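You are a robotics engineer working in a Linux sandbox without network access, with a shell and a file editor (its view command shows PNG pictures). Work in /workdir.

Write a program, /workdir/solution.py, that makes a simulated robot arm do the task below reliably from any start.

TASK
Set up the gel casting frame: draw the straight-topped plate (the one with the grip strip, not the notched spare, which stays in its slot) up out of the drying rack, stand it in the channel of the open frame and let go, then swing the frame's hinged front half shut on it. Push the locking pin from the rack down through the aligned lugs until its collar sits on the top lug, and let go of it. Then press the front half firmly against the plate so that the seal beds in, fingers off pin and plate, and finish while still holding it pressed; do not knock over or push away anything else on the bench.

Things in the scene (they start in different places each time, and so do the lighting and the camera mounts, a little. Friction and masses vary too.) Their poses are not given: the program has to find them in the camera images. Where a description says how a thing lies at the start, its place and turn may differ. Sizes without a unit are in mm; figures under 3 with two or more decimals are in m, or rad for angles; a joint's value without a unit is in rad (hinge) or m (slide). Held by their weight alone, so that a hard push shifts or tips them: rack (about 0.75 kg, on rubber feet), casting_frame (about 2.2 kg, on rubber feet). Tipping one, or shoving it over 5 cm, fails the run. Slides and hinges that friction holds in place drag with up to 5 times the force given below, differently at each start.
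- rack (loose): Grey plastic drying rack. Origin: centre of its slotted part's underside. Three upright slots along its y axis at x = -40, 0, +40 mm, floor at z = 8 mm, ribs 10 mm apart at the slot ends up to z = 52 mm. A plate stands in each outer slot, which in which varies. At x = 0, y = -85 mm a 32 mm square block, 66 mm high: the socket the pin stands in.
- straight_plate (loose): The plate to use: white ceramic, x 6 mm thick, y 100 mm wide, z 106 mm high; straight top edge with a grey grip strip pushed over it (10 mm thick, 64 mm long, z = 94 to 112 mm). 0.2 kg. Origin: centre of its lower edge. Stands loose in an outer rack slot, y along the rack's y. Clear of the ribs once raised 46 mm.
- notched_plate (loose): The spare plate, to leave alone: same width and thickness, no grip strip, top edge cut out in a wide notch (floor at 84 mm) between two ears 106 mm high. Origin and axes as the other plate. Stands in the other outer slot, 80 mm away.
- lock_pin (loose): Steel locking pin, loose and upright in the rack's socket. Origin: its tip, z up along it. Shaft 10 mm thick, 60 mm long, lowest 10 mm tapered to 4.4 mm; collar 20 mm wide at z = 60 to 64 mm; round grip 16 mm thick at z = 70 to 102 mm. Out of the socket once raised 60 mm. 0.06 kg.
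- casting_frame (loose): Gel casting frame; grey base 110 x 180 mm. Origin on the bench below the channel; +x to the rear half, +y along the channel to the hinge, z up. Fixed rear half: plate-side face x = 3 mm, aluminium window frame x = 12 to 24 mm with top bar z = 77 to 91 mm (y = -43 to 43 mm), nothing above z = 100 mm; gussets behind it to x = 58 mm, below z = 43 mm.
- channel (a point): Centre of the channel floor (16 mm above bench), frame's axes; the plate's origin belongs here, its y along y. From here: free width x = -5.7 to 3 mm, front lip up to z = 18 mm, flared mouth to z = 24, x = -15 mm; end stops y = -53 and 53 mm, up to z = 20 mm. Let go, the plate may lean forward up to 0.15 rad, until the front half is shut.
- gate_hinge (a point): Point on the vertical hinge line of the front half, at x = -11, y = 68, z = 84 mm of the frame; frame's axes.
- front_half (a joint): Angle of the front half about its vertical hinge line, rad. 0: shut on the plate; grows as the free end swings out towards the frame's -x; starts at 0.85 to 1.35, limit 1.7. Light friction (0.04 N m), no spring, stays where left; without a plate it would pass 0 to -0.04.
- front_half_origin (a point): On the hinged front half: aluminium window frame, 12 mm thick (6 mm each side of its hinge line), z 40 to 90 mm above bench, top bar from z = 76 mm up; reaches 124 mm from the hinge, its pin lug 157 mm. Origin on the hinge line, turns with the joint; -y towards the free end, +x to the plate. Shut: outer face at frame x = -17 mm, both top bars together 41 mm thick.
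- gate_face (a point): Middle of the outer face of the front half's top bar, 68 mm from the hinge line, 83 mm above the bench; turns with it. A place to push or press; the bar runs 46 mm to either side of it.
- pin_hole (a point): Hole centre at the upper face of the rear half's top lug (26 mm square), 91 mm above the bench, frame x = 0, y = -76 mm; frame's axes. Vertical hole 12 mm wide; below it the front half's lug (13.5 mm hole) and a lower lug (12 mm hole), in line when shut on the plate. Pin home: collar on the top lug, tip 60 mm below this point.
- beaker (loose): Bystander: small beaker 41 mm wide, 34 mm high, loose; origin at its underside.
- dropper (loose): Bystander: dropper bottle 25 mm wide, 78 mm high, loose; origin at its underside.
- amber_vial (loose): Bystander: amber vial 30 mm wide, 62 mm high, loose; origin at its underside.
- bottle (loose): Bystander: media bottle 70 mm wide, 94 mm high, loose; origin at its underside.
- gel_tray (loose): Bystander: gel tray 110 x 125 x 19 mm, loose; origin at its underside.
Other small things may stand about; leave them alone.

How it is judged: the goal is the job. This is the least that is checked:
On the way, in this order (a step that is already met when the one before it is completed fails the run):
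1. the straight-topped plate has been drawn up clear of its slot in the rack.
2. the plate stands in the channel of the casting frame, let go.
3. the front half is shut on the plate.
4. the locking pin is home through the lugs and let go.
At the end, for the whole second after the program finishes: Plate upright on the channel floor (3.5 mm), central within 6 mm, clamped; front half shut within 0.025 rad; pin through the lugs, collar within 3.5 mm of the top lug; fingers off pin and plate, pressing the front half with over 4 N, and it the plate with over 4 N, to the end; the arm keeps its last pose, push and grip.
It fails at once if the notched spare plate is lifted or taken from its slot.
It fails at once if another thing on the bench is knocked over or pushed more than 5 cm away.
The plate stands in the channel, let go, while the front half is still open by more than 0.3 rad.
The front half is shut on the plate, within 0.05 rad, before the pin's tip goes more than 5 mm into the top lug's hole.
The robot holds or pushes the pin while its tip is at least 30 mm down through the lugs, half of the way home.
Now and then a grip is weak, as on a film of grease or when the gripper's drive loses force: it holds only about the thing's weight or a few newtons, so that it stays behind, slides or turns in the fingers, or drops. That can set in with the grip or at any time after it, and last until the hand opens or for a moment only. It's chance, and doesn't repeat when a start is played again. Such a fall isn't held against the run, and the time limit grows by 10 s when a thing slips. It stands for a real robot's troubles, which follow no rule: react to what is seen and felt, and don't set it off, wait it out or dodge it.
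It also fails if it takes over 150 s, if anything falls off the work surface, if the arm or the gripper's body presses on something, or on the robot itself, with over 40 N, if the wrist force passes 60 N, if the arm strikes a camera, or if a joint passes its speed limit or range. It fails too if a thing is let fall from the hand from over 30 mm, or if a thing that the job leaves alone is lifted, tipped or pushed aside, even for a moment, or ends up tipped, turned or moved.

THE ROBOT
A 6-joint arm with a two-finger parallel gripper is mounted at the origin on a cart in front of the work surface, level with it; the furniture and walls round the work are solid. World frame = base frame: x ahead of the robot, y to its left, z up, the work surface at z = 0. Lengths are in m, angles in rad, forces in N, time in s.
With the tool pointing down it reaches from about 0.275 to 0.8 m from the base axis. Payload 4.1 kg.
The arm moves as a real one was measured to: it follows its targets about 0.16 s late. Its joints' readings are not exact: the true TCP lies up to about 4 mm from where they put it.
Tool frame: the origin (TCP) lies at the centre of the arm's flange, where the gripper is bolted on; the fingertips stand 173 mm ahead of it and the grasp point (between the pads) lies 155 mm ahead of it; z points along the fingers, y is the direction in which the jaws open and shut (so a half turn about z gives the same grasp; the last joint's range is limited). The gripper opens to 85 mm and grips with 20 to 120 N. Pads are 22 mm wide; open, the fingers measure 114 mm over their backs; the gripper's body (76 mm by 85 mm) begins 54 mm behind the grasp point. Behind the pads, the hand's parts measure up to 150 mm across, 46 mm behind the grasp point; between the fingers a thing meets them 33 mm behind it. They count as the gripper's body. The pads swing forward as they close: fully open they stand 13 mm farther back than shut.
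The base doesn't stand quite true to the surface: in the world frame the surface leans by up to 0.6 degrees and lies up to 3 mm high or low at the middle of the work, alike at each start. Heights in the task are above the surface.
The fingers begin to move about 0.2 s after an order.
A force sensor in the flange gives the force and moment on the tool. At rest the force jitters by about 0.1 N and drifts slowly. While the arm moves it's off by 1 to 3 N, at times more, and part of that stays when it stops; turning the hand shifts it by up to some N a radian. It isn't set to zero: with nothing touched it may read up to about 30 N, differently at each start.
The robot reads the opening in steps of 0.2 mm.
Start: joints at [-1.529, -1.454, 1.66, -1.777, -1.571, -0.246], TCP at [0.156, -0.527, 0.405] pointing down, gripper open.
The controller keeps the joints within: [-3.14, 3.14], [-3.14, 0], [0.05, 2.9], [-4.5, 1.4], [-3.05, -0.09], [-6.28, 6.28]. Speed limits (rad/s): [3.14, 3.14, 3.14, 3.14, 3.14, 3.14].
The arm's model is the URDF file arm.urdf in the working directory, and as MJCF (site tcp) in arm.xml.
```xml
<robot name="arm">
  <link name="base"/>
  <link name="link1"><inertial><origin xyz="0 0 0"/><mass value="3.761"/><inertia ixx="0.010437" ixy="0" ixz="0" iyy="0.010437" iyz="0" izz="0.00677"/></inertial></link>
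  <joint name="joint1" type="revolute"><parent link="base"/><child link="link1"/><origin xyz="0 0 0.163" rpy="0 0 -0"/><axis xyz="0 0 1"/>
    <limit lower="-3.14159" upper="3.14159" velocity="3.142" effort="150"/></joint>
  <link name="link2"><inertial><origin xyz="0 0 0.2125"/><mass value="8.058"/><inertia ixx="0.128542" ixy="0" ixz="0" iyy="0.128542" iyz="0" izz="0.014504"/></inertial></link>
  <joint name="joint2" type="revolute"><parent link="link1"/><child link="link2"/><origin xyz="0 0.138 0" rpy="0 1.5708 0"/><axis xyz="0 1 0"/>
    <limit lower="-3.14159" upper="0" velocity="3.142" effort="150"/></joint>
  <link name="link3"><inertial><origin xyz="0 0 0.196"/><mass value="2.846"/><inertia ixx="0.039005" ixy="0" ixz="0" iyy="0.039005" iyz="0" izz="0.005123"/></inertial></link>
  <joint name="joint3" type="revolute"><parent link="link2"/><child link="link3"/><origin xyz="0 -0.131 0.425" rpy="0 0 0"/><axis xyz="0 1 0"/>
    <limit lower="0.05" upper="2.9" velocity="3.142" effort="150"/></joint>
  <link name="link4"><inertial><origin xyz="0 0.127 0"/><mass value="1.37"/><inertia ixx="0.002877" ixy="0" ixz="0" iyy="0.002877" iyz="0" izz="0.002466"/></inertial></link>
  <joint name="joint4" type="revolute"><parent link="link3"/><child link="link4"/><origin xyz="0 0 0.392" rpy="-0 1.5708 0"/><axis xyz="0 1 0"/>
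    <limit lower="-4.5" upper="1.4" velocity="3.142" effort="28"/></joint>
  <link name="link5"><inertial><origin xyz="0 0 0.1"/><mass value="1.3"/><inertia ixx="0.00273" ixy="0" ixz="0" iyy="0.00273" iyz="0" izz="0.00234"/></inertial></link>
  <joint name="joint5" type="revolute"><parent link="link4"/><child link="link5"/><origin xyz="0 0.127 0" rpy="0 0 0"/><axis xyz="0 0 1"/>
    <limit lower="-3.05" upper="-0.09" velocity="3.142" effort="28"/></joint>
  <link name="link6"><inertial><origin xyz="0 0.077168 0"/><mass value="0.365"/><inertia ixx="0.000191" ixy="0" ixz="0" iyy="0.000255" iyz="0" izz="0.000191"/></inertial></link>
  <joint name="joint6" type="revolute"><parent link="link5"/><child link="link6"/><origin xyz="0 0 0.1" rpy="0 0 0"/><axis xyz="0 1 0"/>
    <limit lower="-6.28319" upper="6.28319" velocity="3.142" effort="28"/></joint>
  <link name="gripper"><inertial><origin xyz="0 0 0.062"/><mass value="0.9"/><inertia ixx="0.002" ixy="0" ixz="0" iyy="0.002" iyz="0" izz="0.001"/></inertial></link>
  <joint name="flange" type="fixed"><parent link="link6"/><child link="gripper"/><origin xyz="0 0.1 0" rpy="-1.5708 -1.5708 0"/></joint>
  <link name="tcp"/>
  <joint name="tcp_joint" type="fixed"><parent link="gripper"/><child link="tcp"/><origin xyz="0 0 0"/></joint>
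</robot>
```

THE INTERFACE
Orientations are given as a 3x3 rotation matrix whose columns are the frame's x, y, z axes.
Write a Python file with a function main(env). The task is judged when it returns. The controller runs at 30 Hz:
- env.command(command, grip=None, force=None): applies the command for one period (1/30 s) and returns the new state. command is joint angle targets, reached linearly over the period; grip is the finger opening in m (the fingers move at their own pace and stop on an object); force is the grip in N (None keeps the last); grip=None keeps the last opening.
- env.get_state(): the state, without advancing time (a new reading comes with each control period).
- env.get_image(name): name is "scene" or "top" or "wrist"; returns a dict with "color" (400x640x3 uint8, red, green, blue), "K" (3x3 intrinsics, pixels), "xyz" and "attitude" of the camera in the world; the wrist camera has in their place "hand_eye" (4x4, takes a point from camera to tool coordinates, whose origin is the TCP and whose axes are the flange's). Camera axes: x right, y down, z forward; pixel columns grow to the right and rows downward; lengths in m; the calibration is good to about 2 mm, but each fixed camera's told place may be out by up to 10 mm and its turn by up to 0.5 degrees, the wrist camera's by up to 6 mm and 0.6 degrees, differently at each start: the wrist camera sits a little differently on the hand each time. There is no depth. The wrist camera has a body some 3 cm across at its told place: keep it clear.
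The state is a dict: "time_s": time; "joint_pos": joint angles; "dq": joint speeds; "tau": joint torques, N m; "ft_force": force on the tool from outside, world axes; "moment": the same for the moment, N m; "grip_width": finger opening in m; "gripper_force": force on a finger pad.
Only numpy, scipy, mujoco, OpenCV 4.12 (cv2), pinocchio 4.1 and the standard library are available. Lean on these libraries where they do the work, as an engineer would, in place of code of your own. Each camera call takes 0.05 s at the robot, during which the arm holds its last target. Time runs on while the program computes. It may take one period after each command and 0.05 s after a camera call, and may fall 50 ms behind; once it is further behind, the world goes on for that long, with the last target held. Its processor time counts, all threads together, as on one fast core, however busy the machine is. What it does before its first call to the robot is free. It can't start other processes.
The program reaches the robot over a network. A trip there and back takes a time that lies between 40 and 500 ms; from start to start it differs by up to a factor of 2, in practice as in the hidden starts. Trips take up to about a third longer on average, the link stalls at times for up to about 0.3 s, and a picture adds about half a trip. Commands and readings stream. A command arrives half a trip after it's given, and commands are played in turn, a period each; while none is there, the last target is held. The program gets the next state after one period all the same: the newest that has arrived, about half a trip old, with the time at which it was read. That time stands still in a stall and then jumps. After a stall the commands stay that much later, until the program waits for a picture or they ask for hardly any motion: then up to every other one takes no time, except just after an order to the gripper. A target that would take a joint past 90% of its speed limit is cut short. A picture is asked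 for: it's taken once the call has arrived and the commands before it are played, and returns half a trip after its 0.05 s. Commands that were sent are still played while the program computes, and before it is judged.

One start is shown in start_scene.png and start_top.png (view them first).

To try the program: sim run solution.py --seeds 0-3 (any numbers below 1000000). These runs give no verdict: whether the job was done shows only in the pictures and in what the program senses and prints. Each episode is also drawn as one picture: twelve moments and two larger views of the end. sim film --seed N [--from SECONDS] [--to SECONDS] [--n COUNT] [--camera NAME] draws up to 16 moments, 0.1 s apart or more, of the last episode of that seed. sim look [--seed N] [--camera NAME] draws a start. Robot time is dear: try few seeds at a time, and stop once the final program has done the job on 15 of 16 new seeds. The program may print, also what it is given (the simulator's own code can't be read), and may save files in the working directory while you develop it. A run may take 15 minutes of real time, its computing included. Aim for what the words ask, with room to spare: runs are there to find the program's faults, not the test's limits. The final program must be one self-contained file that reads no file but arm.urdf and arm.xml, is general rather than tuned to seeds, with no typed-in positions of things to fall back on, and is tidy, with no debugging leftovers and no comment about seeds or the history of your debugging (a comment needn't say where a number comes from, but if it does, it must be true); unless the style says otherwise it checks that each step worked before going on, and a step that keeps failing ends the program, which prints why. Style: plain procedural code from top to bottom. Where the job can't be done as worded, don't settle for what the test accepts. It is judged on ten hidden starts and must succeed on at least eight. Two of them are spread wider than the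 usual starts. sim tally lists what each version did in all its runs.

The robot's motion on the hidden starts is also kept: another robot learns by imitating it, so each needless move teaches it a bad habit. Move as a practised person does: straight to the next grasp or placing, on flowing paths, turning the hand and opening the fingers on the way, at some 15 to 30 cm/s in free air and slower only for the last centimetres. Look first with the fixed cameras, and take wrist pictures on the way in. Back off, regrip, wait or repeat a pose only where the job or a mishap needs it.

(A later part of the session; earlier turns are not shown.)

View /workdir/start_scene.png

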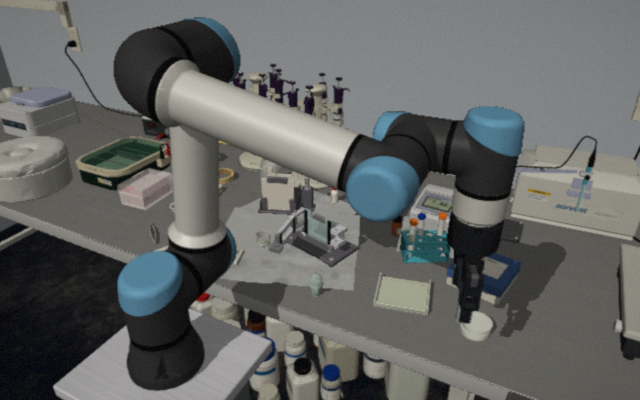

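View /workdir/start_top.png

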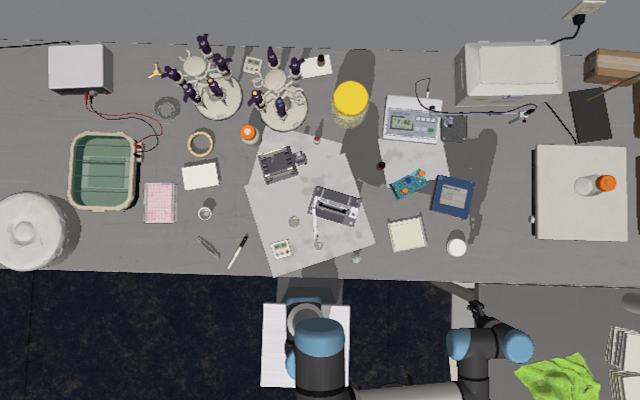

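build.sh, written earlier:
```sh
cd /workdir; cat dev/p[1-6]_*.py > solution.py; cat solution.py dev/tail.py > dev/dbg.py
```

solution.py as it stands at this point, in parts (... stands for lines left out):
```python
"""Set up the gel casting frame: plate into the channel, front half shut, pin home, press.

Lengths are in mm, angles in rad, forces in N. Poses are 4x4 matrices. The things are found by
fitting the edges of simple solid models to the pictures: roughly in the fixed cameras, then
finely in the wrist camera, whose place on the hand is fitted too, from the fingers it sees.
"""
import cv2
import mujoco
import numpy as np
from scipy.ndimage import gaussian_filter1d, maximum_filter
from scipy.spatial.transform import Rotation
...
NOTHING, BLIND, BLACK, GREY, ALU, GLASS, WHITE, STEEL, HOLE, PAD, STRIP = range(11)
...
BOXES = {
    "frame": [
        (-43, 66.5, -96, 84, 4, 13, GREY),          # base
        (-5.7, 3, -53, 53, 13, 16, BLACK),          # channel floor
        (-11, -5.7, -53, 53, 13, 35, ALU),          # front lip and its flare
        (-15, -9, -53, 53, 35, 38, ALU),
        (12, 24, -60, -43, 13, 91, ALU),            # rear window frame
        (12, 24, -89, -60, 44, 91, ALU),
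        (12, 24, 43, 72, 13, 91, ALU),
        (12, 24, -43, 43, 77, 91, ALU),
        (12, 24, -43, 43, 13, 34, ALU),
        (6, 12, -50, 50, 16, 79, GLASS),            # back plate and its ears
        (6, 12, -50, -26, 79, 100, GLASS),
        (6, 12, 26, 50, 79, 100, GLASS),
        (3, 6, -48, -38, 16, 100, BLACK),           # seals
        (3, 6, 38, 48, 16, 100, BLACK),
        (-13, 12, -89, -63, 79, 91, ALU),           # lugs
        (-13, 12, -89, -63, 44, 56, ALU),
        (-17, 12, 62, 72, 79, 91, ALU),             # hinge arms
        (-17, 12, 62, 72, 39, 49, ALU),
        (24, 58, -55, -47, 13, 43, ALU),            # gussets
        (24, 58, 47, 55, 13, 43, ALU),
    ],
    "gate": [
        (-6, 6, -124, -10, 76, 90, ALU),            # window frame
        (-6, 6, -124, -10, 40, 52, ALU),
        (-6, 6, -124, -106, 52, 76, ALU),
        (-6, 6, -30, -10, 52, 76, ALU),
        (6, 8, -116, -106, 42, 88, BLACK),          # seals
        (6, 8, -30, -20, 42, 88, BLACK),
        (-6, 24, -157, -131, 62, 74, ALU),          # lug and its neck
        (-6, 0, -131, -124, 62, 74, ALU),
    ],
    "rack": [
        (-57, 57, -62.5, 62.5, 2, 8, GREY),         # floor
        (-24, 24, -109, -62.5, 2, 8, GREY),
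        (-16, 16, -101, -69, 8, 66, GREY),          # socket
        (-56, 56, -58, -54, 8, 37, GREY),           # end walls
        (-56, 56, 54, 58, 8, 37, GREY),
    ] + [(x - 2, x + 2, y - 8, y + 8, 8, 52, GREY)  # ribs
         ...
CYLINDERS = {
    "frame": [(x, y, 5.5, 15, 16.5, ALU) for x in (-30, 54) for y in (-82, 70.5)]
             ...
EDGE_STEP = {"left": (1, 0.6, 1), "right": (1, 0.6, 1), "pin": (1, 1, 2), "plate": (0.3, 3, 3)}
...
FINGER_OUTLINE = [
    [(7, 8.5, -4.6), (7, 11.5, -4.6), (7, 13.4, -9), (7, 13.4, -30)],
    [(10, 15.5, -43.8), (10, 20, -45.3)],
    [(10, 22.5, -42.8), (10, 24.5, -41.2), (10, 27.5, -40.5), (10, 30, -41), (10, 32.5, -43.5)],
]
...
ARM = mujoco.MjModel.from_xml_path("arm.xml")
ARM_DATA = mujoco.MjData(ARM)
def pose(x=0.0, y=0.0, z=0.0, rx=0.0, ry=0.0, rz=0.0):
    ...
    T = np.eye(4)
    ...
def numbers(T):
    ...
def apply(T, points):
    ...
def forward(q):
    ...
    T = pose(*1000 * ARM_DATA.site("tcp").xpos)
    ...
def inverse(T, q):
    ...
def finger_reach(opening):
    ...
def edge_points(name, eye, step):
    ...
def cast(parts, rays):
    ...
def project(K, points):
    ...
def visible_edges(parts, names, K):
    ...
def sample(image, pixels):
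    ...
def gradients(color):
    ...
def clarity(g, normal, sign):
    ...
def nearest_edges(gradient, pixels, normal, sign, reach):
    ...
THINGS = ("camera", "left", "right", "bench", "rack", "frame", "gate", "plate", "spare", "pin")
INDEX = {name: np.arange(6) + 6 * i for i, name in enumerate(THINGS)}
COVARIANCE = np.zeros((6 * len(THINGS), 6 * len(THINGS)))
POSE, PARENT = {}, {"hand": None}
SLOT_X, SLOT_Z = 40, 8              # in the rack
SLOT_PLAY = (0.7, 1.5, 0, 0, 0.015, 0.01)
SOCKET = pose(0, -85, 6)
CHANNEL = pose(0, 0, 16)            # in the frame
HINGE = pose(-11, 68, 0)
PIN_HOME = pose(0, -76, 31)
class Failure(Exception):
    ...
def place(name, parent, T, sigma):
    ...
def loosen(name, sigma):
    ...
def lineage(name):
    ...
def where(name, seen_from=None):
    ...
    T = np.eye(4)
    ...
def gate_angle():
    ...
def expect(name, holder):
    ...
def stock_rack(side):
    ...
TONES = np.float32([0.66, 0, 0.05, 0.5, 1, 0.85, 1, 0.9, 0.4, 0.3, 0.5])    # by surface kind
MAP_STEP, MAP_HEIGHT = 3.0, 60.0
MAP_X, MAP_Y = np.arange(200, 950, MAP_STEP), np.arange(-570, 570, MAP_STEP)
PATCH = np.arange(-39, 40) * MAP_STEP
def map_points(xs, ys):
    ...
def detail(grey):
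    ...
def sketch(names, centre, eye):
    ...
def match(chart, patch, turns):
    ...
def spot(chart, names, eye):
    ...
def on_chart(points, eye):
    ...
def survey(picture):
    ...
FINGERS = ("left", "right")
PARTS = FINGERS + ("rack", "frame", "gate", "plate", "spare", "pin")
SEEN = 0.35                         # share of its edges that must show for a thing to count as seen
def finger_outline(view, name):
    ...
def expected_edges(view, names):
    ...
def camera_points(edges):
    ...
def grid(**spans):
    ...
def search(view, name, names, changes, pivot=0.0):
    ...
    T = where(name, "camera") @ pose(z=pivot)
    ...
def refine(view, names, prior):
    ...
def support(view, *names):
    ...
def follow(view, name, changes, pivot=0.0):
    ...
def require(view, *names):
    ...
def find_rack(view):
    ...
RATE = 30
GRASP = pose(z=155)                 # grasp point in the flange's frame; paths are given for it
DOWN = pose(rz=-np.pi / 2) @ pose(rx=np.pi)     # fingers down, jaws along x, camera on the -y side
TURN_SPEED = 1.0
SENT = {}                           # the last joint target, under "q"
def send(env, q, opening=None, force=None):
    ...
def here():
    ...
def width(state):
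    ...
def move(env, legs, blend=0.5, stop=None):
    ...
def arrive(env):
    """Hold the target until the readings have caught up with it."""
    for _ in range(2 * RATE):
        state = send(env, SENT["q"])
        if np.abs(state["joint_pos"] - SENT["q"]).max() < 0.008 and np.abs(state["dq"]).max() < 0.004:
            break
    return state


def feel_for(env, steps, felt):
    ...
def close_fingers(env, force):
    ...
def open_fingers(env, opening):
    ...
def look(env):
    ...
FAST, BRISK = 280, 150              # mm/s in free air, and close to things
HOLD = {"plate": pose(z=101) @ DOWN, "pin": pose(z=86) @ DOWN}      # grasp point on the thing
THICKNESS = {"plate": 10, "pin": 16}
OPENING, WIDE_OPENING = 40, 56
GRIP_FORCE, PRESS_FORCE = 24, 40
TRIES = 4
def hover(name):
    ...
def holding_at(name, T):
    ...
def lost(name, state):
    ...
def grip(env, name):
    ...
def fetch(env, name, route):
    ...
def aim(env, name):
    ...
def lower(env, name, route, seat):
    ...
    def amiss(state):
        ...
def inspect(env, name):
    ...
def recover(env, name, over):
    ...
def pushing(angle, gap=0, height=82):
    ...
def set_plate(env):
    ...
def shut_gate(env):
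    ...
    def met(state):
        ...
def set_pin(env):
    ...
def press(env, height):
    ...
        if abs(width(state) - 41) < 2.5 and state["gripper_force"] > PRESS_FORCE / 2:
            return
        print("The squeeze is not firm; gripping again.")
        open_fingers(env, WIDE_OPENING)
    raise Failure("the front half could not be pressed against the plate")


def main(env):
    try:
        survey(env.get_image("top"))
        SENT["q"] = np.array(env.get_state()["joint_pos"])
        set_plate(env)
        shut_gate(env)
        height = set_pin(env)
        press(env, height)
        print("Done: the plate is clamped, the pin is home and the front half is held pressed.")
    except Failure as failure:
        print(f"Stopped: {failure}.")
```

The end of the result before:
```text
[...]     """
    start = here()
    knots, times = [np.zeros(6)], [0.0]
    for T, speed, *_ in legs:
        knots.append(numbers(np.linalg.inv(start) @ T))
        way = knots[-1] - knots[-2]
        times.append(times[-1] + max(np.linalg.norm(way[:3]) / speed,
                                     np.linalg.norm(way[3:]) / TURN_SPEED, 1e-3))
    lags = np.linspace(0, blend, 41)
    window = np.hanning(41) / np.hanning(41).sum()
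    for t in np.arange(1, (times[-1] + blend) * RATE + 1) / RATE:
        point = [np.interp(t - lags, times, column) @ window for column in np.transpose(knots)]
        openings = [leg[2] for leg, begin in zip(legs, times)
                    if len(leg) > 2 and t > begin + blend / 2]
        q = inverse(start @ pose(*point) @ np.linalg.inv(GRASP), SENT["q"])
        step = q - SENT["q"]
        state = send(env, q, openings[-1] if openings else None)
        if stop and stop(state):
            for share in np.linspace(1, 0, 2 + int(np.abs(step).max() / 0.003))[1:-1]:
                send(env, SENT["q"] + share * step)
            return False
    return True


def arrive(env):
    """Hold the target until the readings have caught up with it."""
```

```bash
cd /workdir; python - <<'E'
exec(open('dev/sub.py').read())
sub('dev/p1_shapes.py','roughly in the fixed cameras','roughly in the top camera')
sub('dev/p5_move.py','''        if np.abs(state["joint_pos"] - SENT["q"]).max() < 0.008 and np''','''        near = np.abs(state["joint_pos"] - SENT["q"]).max() < 0.008
        if near and np''')
sub('dev/p6_job.py','def main(env):\n','def main(env):\n    POSE.clear()\n')
E
sh dev/build.sh; sim run solution.py --seeds 100-103 | grep -v printed;  sim run solution.py --seeds 104-107 | grep -v printed
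```

```text
seed 100: ran (36.62 s, 1.12 s of it while the program computed)
  peaks (forces smoothed over 0.04 s; joint_speed as a share of its limit): {'wrist_N': 18.28, 'joint_speed': 0.28}
    Done: the plate is clamped, the pin is home and the front half is held pressed.
seed 101: ran (36.93 s, 1.07 s of it while the program computed)
  peaks (forces smoothed over 0.04 s; joint_speed as a share of its limit): {'wrist_N': 23.36, 'joint_speed': 0.24}
    Done: the plate is clamped, the pin is home and the front half is held pressed.
seed 102: ran (39.13 s, 1.18 s of it while the program computed)
  peaks (forces smoothed over 0.04 s; joint_speed as a share of its limit): {'wrist_N': 9.9, 'joint_speed': 0.24}
    Done: the plate is clamped, the pin is home and the front half is held pressed.
seed 103: ran (36.96 s, 1.14 s of it while the program computed)
  peaks (forces smoothed over 0.04 s; joint_speed as a share of its limit): {'wrist_N': 11.45, 'joint_speed': 0.22}
    Done: the plate is clamped, the pin is home and the front half is held pressed.
seed 100 drawn, picture: /workdir/pics/film_34_100.png
seed 101 drawn, picture: /workdir/pics/film_34_101.png
seed 102 drawn, picture: /workdir/pics/film_34_102.png
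seed 103 drawn, picture: /workdir/pics/film_34_103.png
4 run
seed 104: ran (35.9 s, 1.16 s of it while the program computed)
  peaks (forces smoothed over 0.04 s; joint_speed as a share of its limit): {'wrist_N': 20.15, 'joint_speed': 0.25}
    Done: the plate is clamped, the pin is home and the front half is held pressed.
seed 105: ran (37.0 s, 1.13 s of it while the program computed)
  peaks (forces smoothed over 0.04 s; joint_speed as a share of its limit): {'wrist_N': 15.11, 'joint_speed': 0.24}
    Done: the plate is clamped, the pin is home and the front half is held pressed.
seed 106: ran (42.49 s, 1.15 s of it while the program computed)
  peaks (forces smoothed over 0.04 s; joint_speed as a share of its limit): {'wrist_N': 20.57, 'joint_speed': 0.23}
    The plate is not in the fingers; looking for it.
    Done: the plate is clamped, the pin is home and the front half is held pressed.
seed 107: ran (39.61 s, 1.12 s of it while the program computed)
  peaks (forces smoothed over 0.04 s; joint_speed as a share of its limit): {'wrist_N': 12.96, 'joint_speed': 0.24}
    Done: the plate is clamped, the pin is home and the front half is held pressed.
seed 104 drawn, picture: /workdir/pics/film_38_104.png
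seed 105 drawn, picture: /workdir/pics/film_38_105.png
seed 106 drawn, picture: /workdir/pics/film_38_106.png
seed 107 drawn, picture: /workdir/pics/film_38_107.png
4 run
```

```bash
cd /workdir; sim run solution.py --seeds 108-111 | grep -v 'printed\|drawn';  sim run solution.py --seeds 112-115 | grep -v 'printed\|drawn'; sim film --seed 106 --from 6 --to 17 --n 12 --camera wrist | tee /tmp/f; cp $(grep -o '/workdir/pics/[^ ]*png' /tmp/f) /tmp/a0.png
python - <<'E'
import cv2,glob,numpy as np
ims=[cv2.imread(sorted(glob.glob(f'pics/film_*_{s}.png'))[0])[675:] for s in range(100,116)]
ims=[cv2.resize(np.hstack([i[:,170:430],i[:,720:1080]]),None,fx=.8,fy=.8,interpolation=cv2.INTER_AREA) for i in ims]
cv2.imwrite('/tmp/a.png',np.vstack([np.hstack(ims[i:i+4]) for i in range(0,16,4)]))
E
```

View /tmp/a0.png

View /tmp/a.png

```text
seed 108: ran (48.98 s, 1.24 s of it while the program computed)
  peaks (forces smoothed over 0.04 s; joint_speed as a share of its limit): {'wrist_N': 14.1, 'joint_speed': 0.24}
    The pin is not in the fingers; looking for it.
    The pin is not in the fingers; looking for it.
    Done: the plate is clamped, the pin is home and the front half is held pressed.
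seed 109: ran (39.66 s, 1.23 s of it while the program computed)
  peaks (forces smoothed over 0.04 s; joint_speed as a share of its limit): {'wrist_N': 29.07, 'joint_speed': 0.27}
    Done: the plate is clamped, the pin is home and the front half is held pressed.
seed 110: ran (36.68 s, 1.16 s of it while the program computed)
  peaks (forces smoothed over 0.04 s; joint_speed as a share of its limit): {'wrist_N': 14.17, 'joint_speed': 0.23}
    Done: the plate is clamped, the pin is home and the front half is held pressed.
seed 111: ran (34.94 s, 1.11 s of it while the program computed)
  peaks (forces smoothed over 0.04 s; joint_speed as a share of its limit): {'wrist_N': 11.58, 'joint_speed': 0.26}
    Done: the plate is clamped, the pin is home and the front half is held pressed.
4 run
seed 112: ran (38.43 s, 1.15 s of it while the program computed)
  peaks (forces smoothed over 0.04 s; joint_speed as a share of its limit): {'wrist_N': 49.4, 'joint_speed': 0.31}
    Done: the plate is clamped, the pin is home and the front half is held pressed.
seed 113: ran (39.06 s, 1.2 s of it while the program computed)
  peaks (forces smoothed over 0.04 s; joint_speed as a share of its limit): {'wrist_N': 13.46, 'joint_speed': 0.23}
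    Done: the plate is clamped, the pin is home and the front half is held pressed.
seed 114: ran (40.07 s, 1.14 s of it while the program computed)
  peaks (forces smoothed over 0.04 s; joint_speed as a share of its limit): {'wrist_N': 12.67, 'joint_speed': 0.24}
    Done: the plate is clamped, the pin is home and the front half is held pressed.
seed 115: ran (41.98 s, 1.1 s of it while the program computed)
  peaks (forces smoothed over 0.04 s; joint_speed as a share of its limit): {'wrist_N': 11.75, 'joint_speed': 0.23}
    Done: the plate is clamped, the pin is home and the front half is held pressed.
4 run
picture: /workdir/pics/part_0_106.png
```

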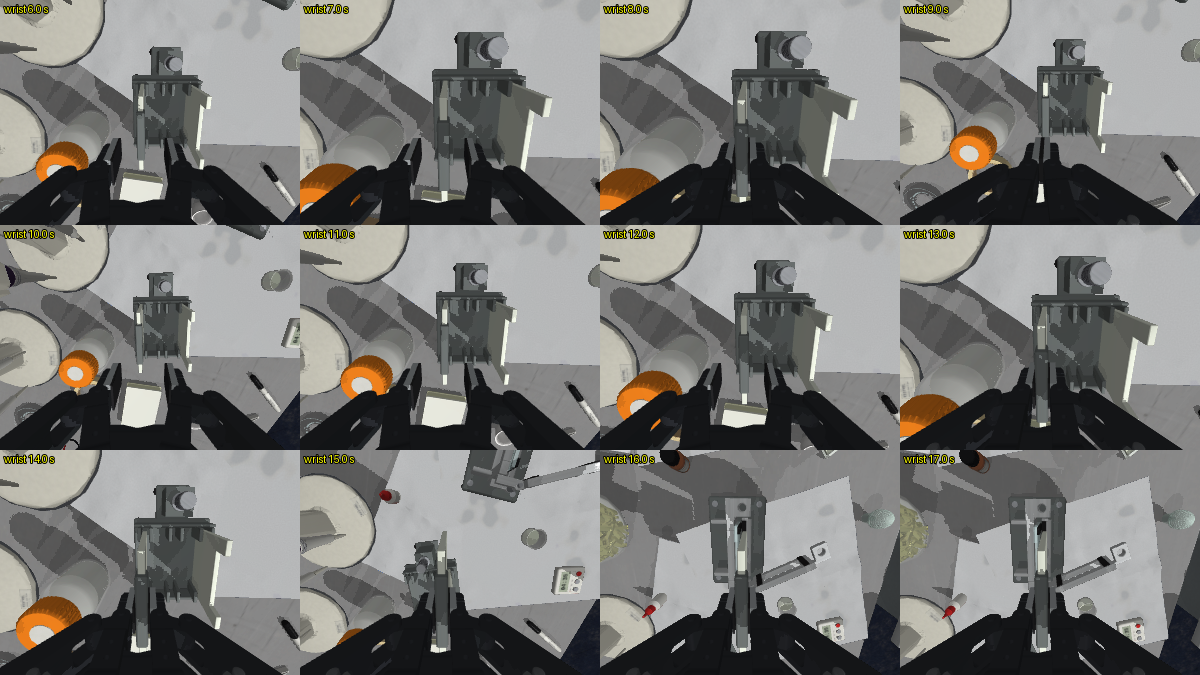

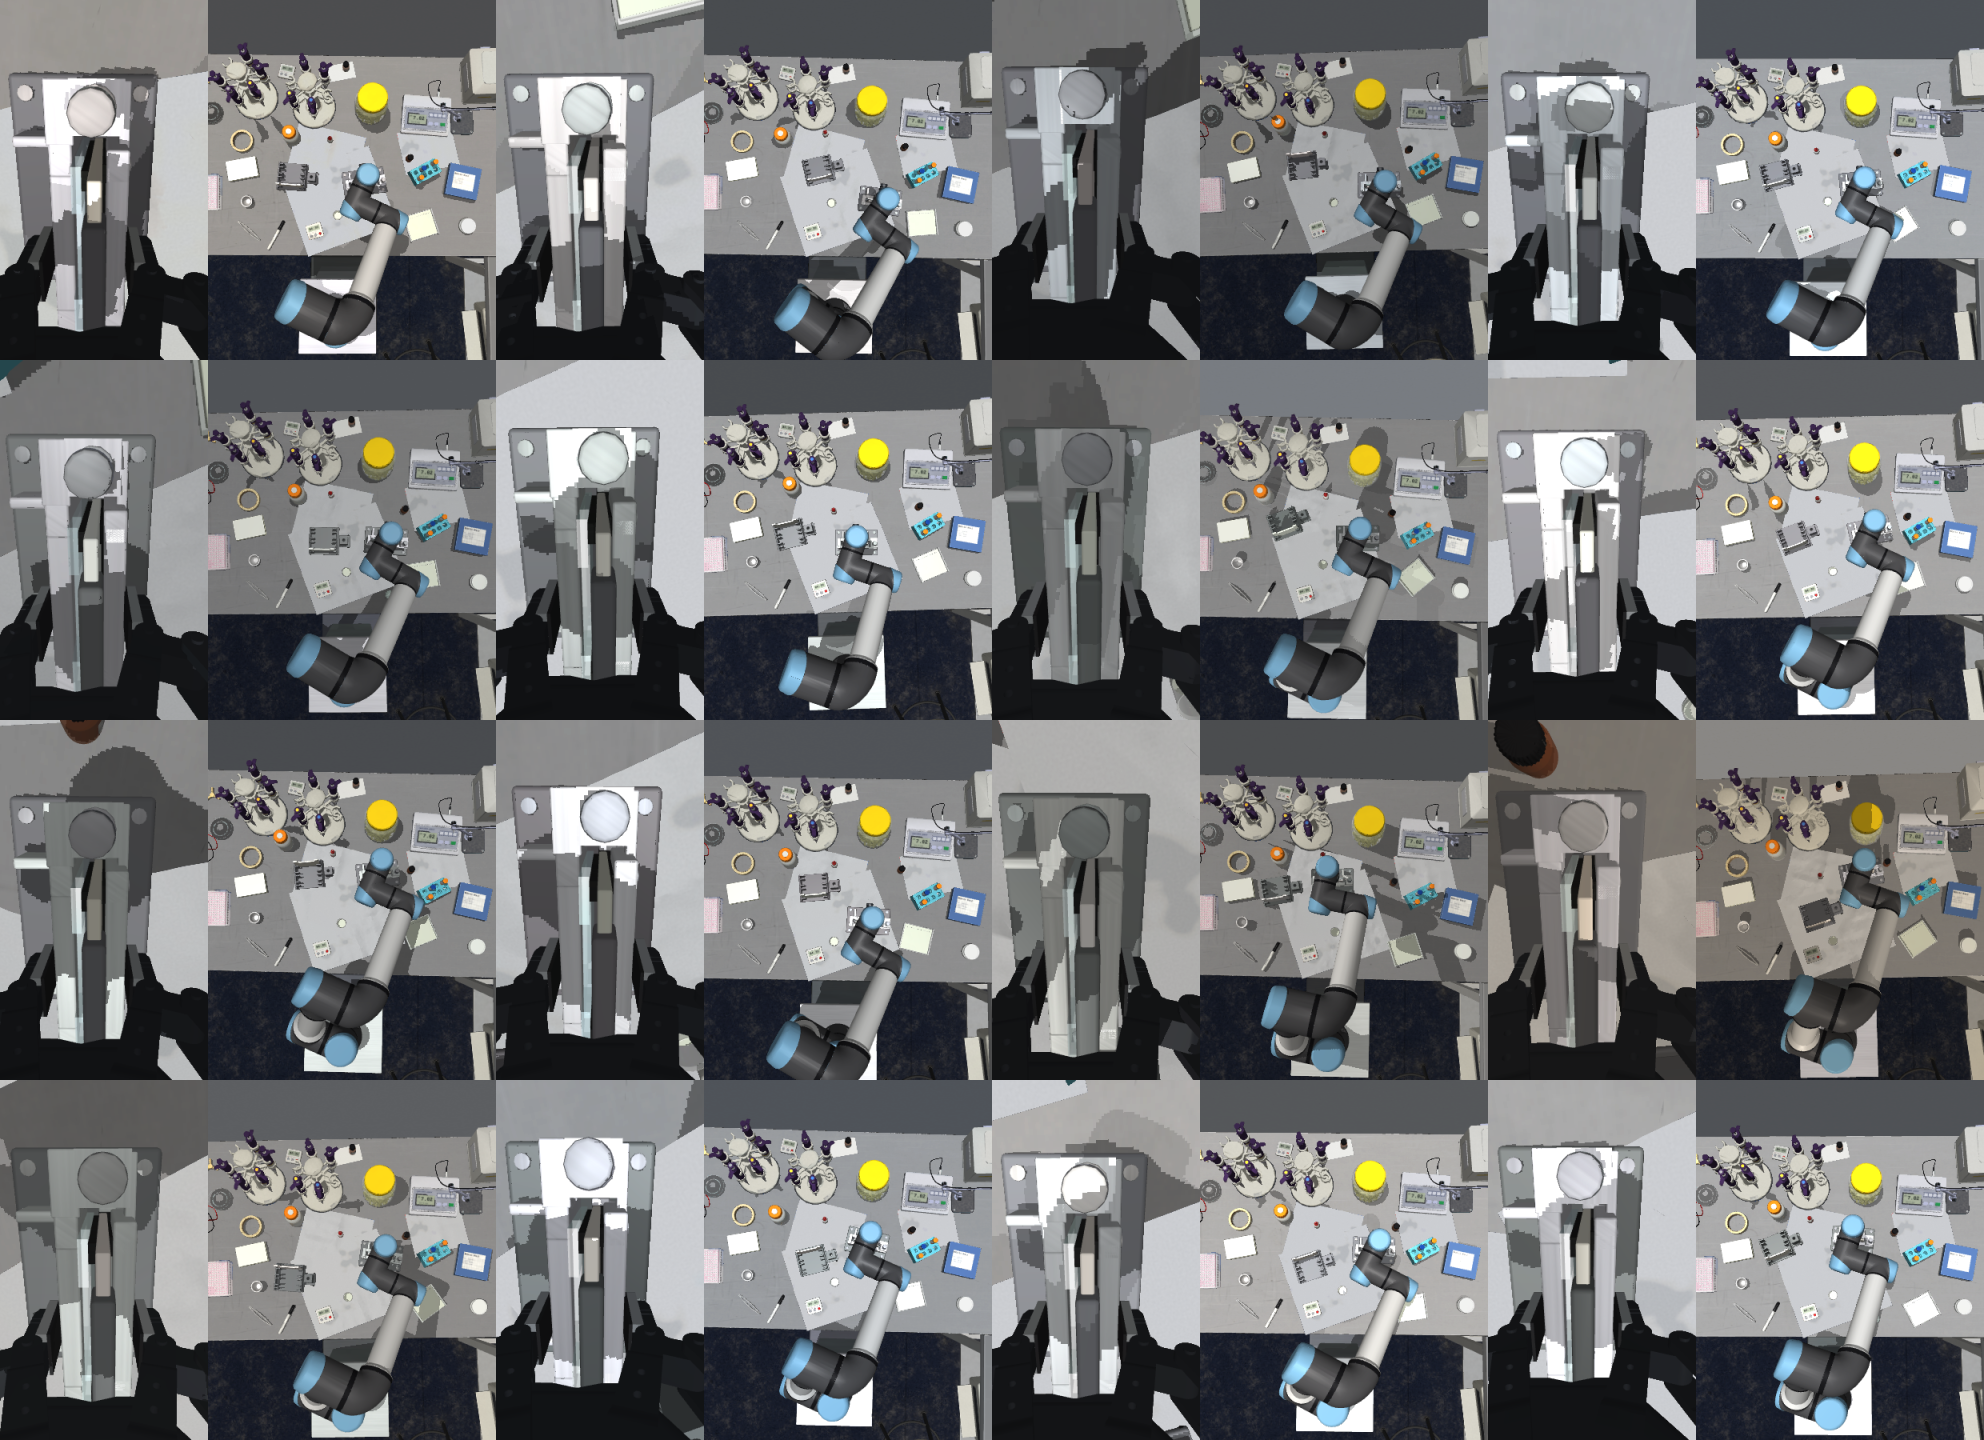

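```bash
cd /workdir; a=$(sim film --seed 108 --from 23 --to 38 --n 16 --camera wrist | grep -o '/workdir/pics/[^ ]*png'); b=$(sim film --seed 112 --from 7 --to 37 --n 16 --camera wrist| grep -o '/workdir/pics/[^ ]*png'); python -c "
import cv2,numpy as np;cv2.imwrite('/tmp/a.png',np.vstack([cv2.imread('$a'),cv2.imread('$b')]))"; sim tally; grep -n -i 'seed\|debug\|pickle\|open(' solution.py
```

View /tmp/a.png

```text
version 1, dev/grab.py: 2 runs, on seeds 0-1; peak wrist force 0 N, highest fall 0 mm, largest shift of a thing to be left alone 0 mm
version 2, dev/survey.py: 1 runs, on seeds 0; peak wrist force 2 N, highest fall 0 mm, largest shift of a thing to be left alone 0 mm
version 3, dev/grab.py: 4 runs, on seeds 3-6; peak wrist force 0 N, highest fall 0 mm, largest shift of a thing to be left alone 0 mm
version 4, dev/dbg.py: 1 runs, on seeds 0; peak wrist force 12 N, highest fall 0 mm, largest shift of a thing to be left alone 0 mm
version 5, dev/dbg.py: 4 runs, on seeds 1-4; peak wrist force 26 N, highest fall 0 mm, largest shift of a thing to be left alone 0 mm
version 6, dev/dbg.py: 6 runs, on seeds 5-10; peak wrist force 30 N, highest fall 0 mm, largest shift of a thing to be left alone 0 mm
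version 7, dev/dbg.py: 8 runs, on seeds 11-18; peak wrist force 34 N, highest fall 0 mm, largest shift of a thing to be left alone 0 mm
version 8, dev/inj1.py: 1 runs, on seeds 19; peak wrist force 14 N, highest fall 0 mm, largest shift of a thing to be left alone 0 mm
version 9, dev/inj2.py: 1 runs, on seeds 20; peak wrist force 61 N, highest fall 60 mm, largest shift of a thing to be left alone 0 mm
version 10, dev/inj2.py: 1 runs, on seeds 20; peak wrist force 3 N, highest fall 95 mm, largest shift of a thing to be left alone 0 mm
version 11, dev/inj2.py: 1 runs, on seeds 20; peak wrist force 11 N, highest fall 54 mm, largest shift of a thing to be left alone 0 mm
version 12, solution.py as it stands: 16 runs, on seeds 100-115; peak wrist force 49 N, highest fall 0 mm, largest shift of a thing to be left alone 0 mm
```

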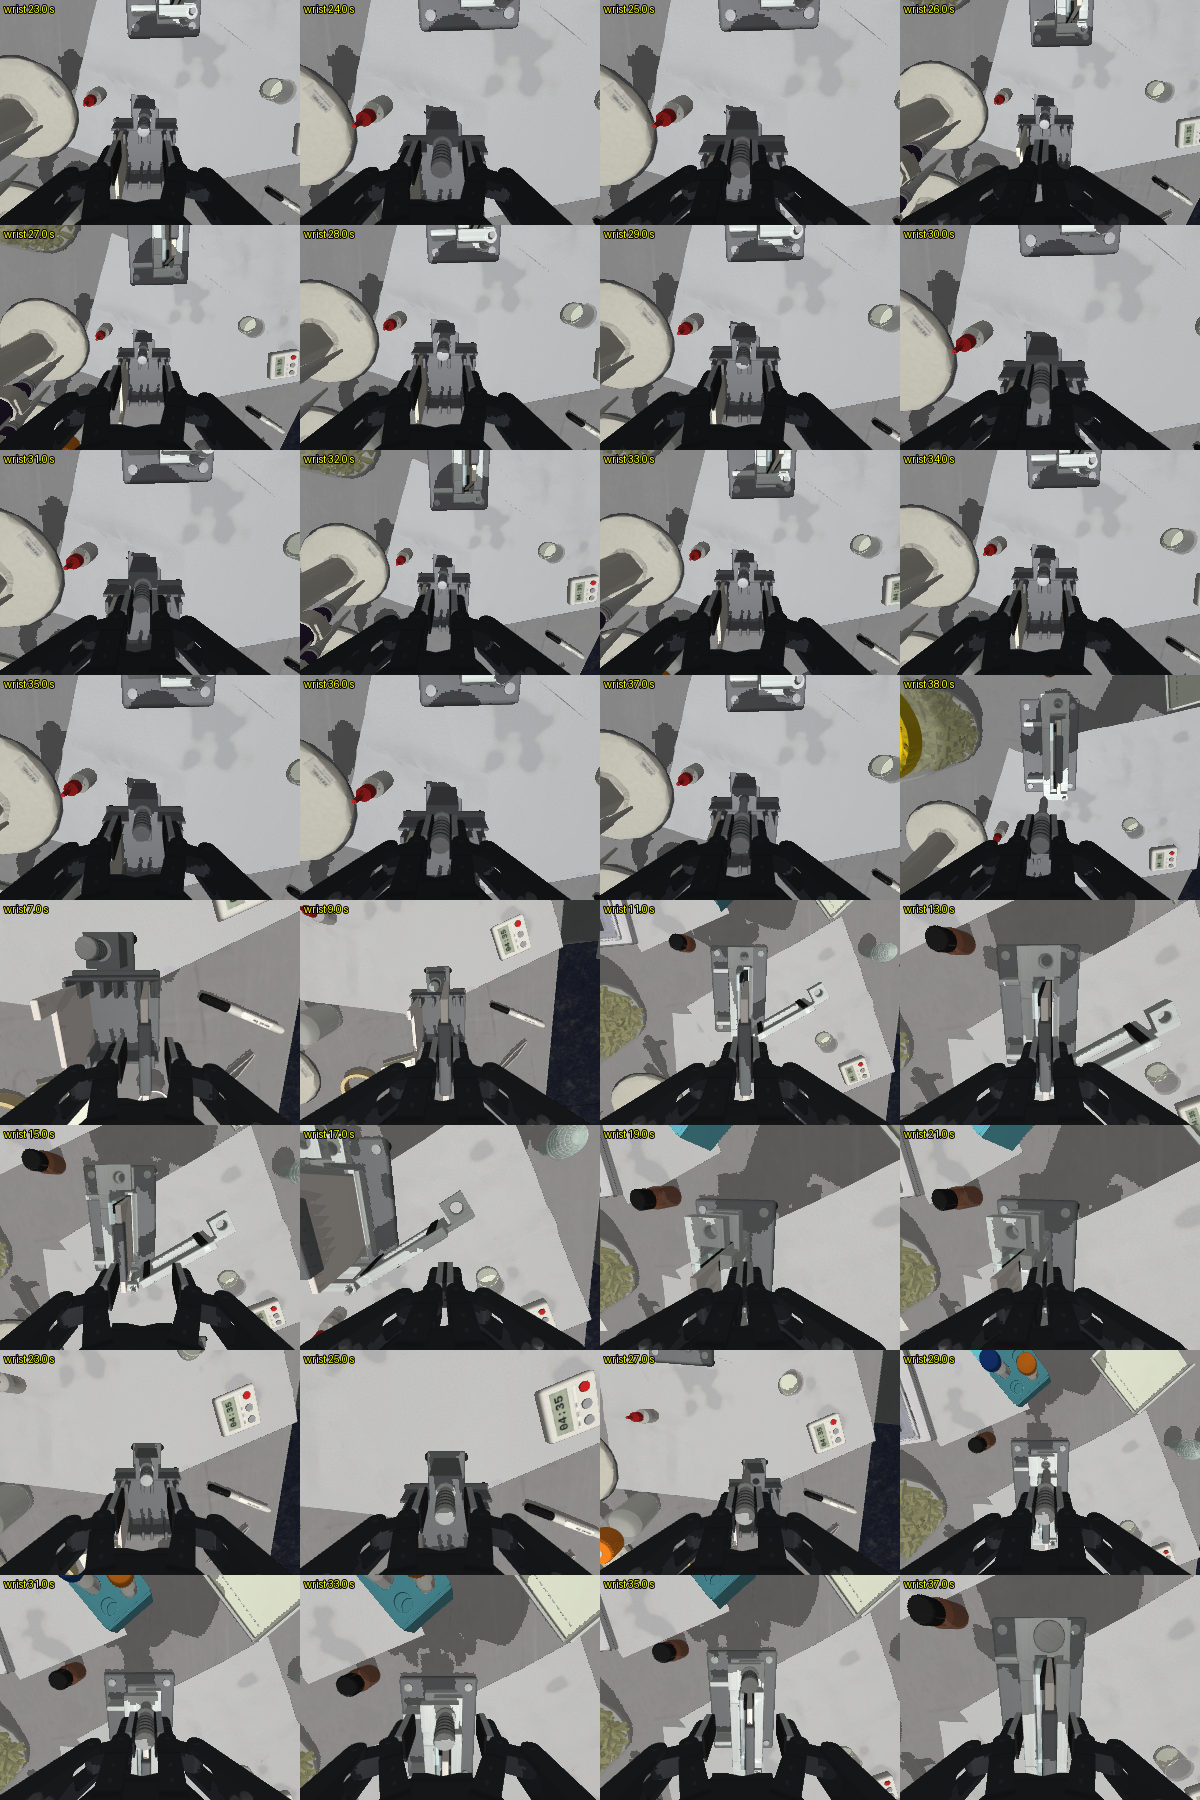

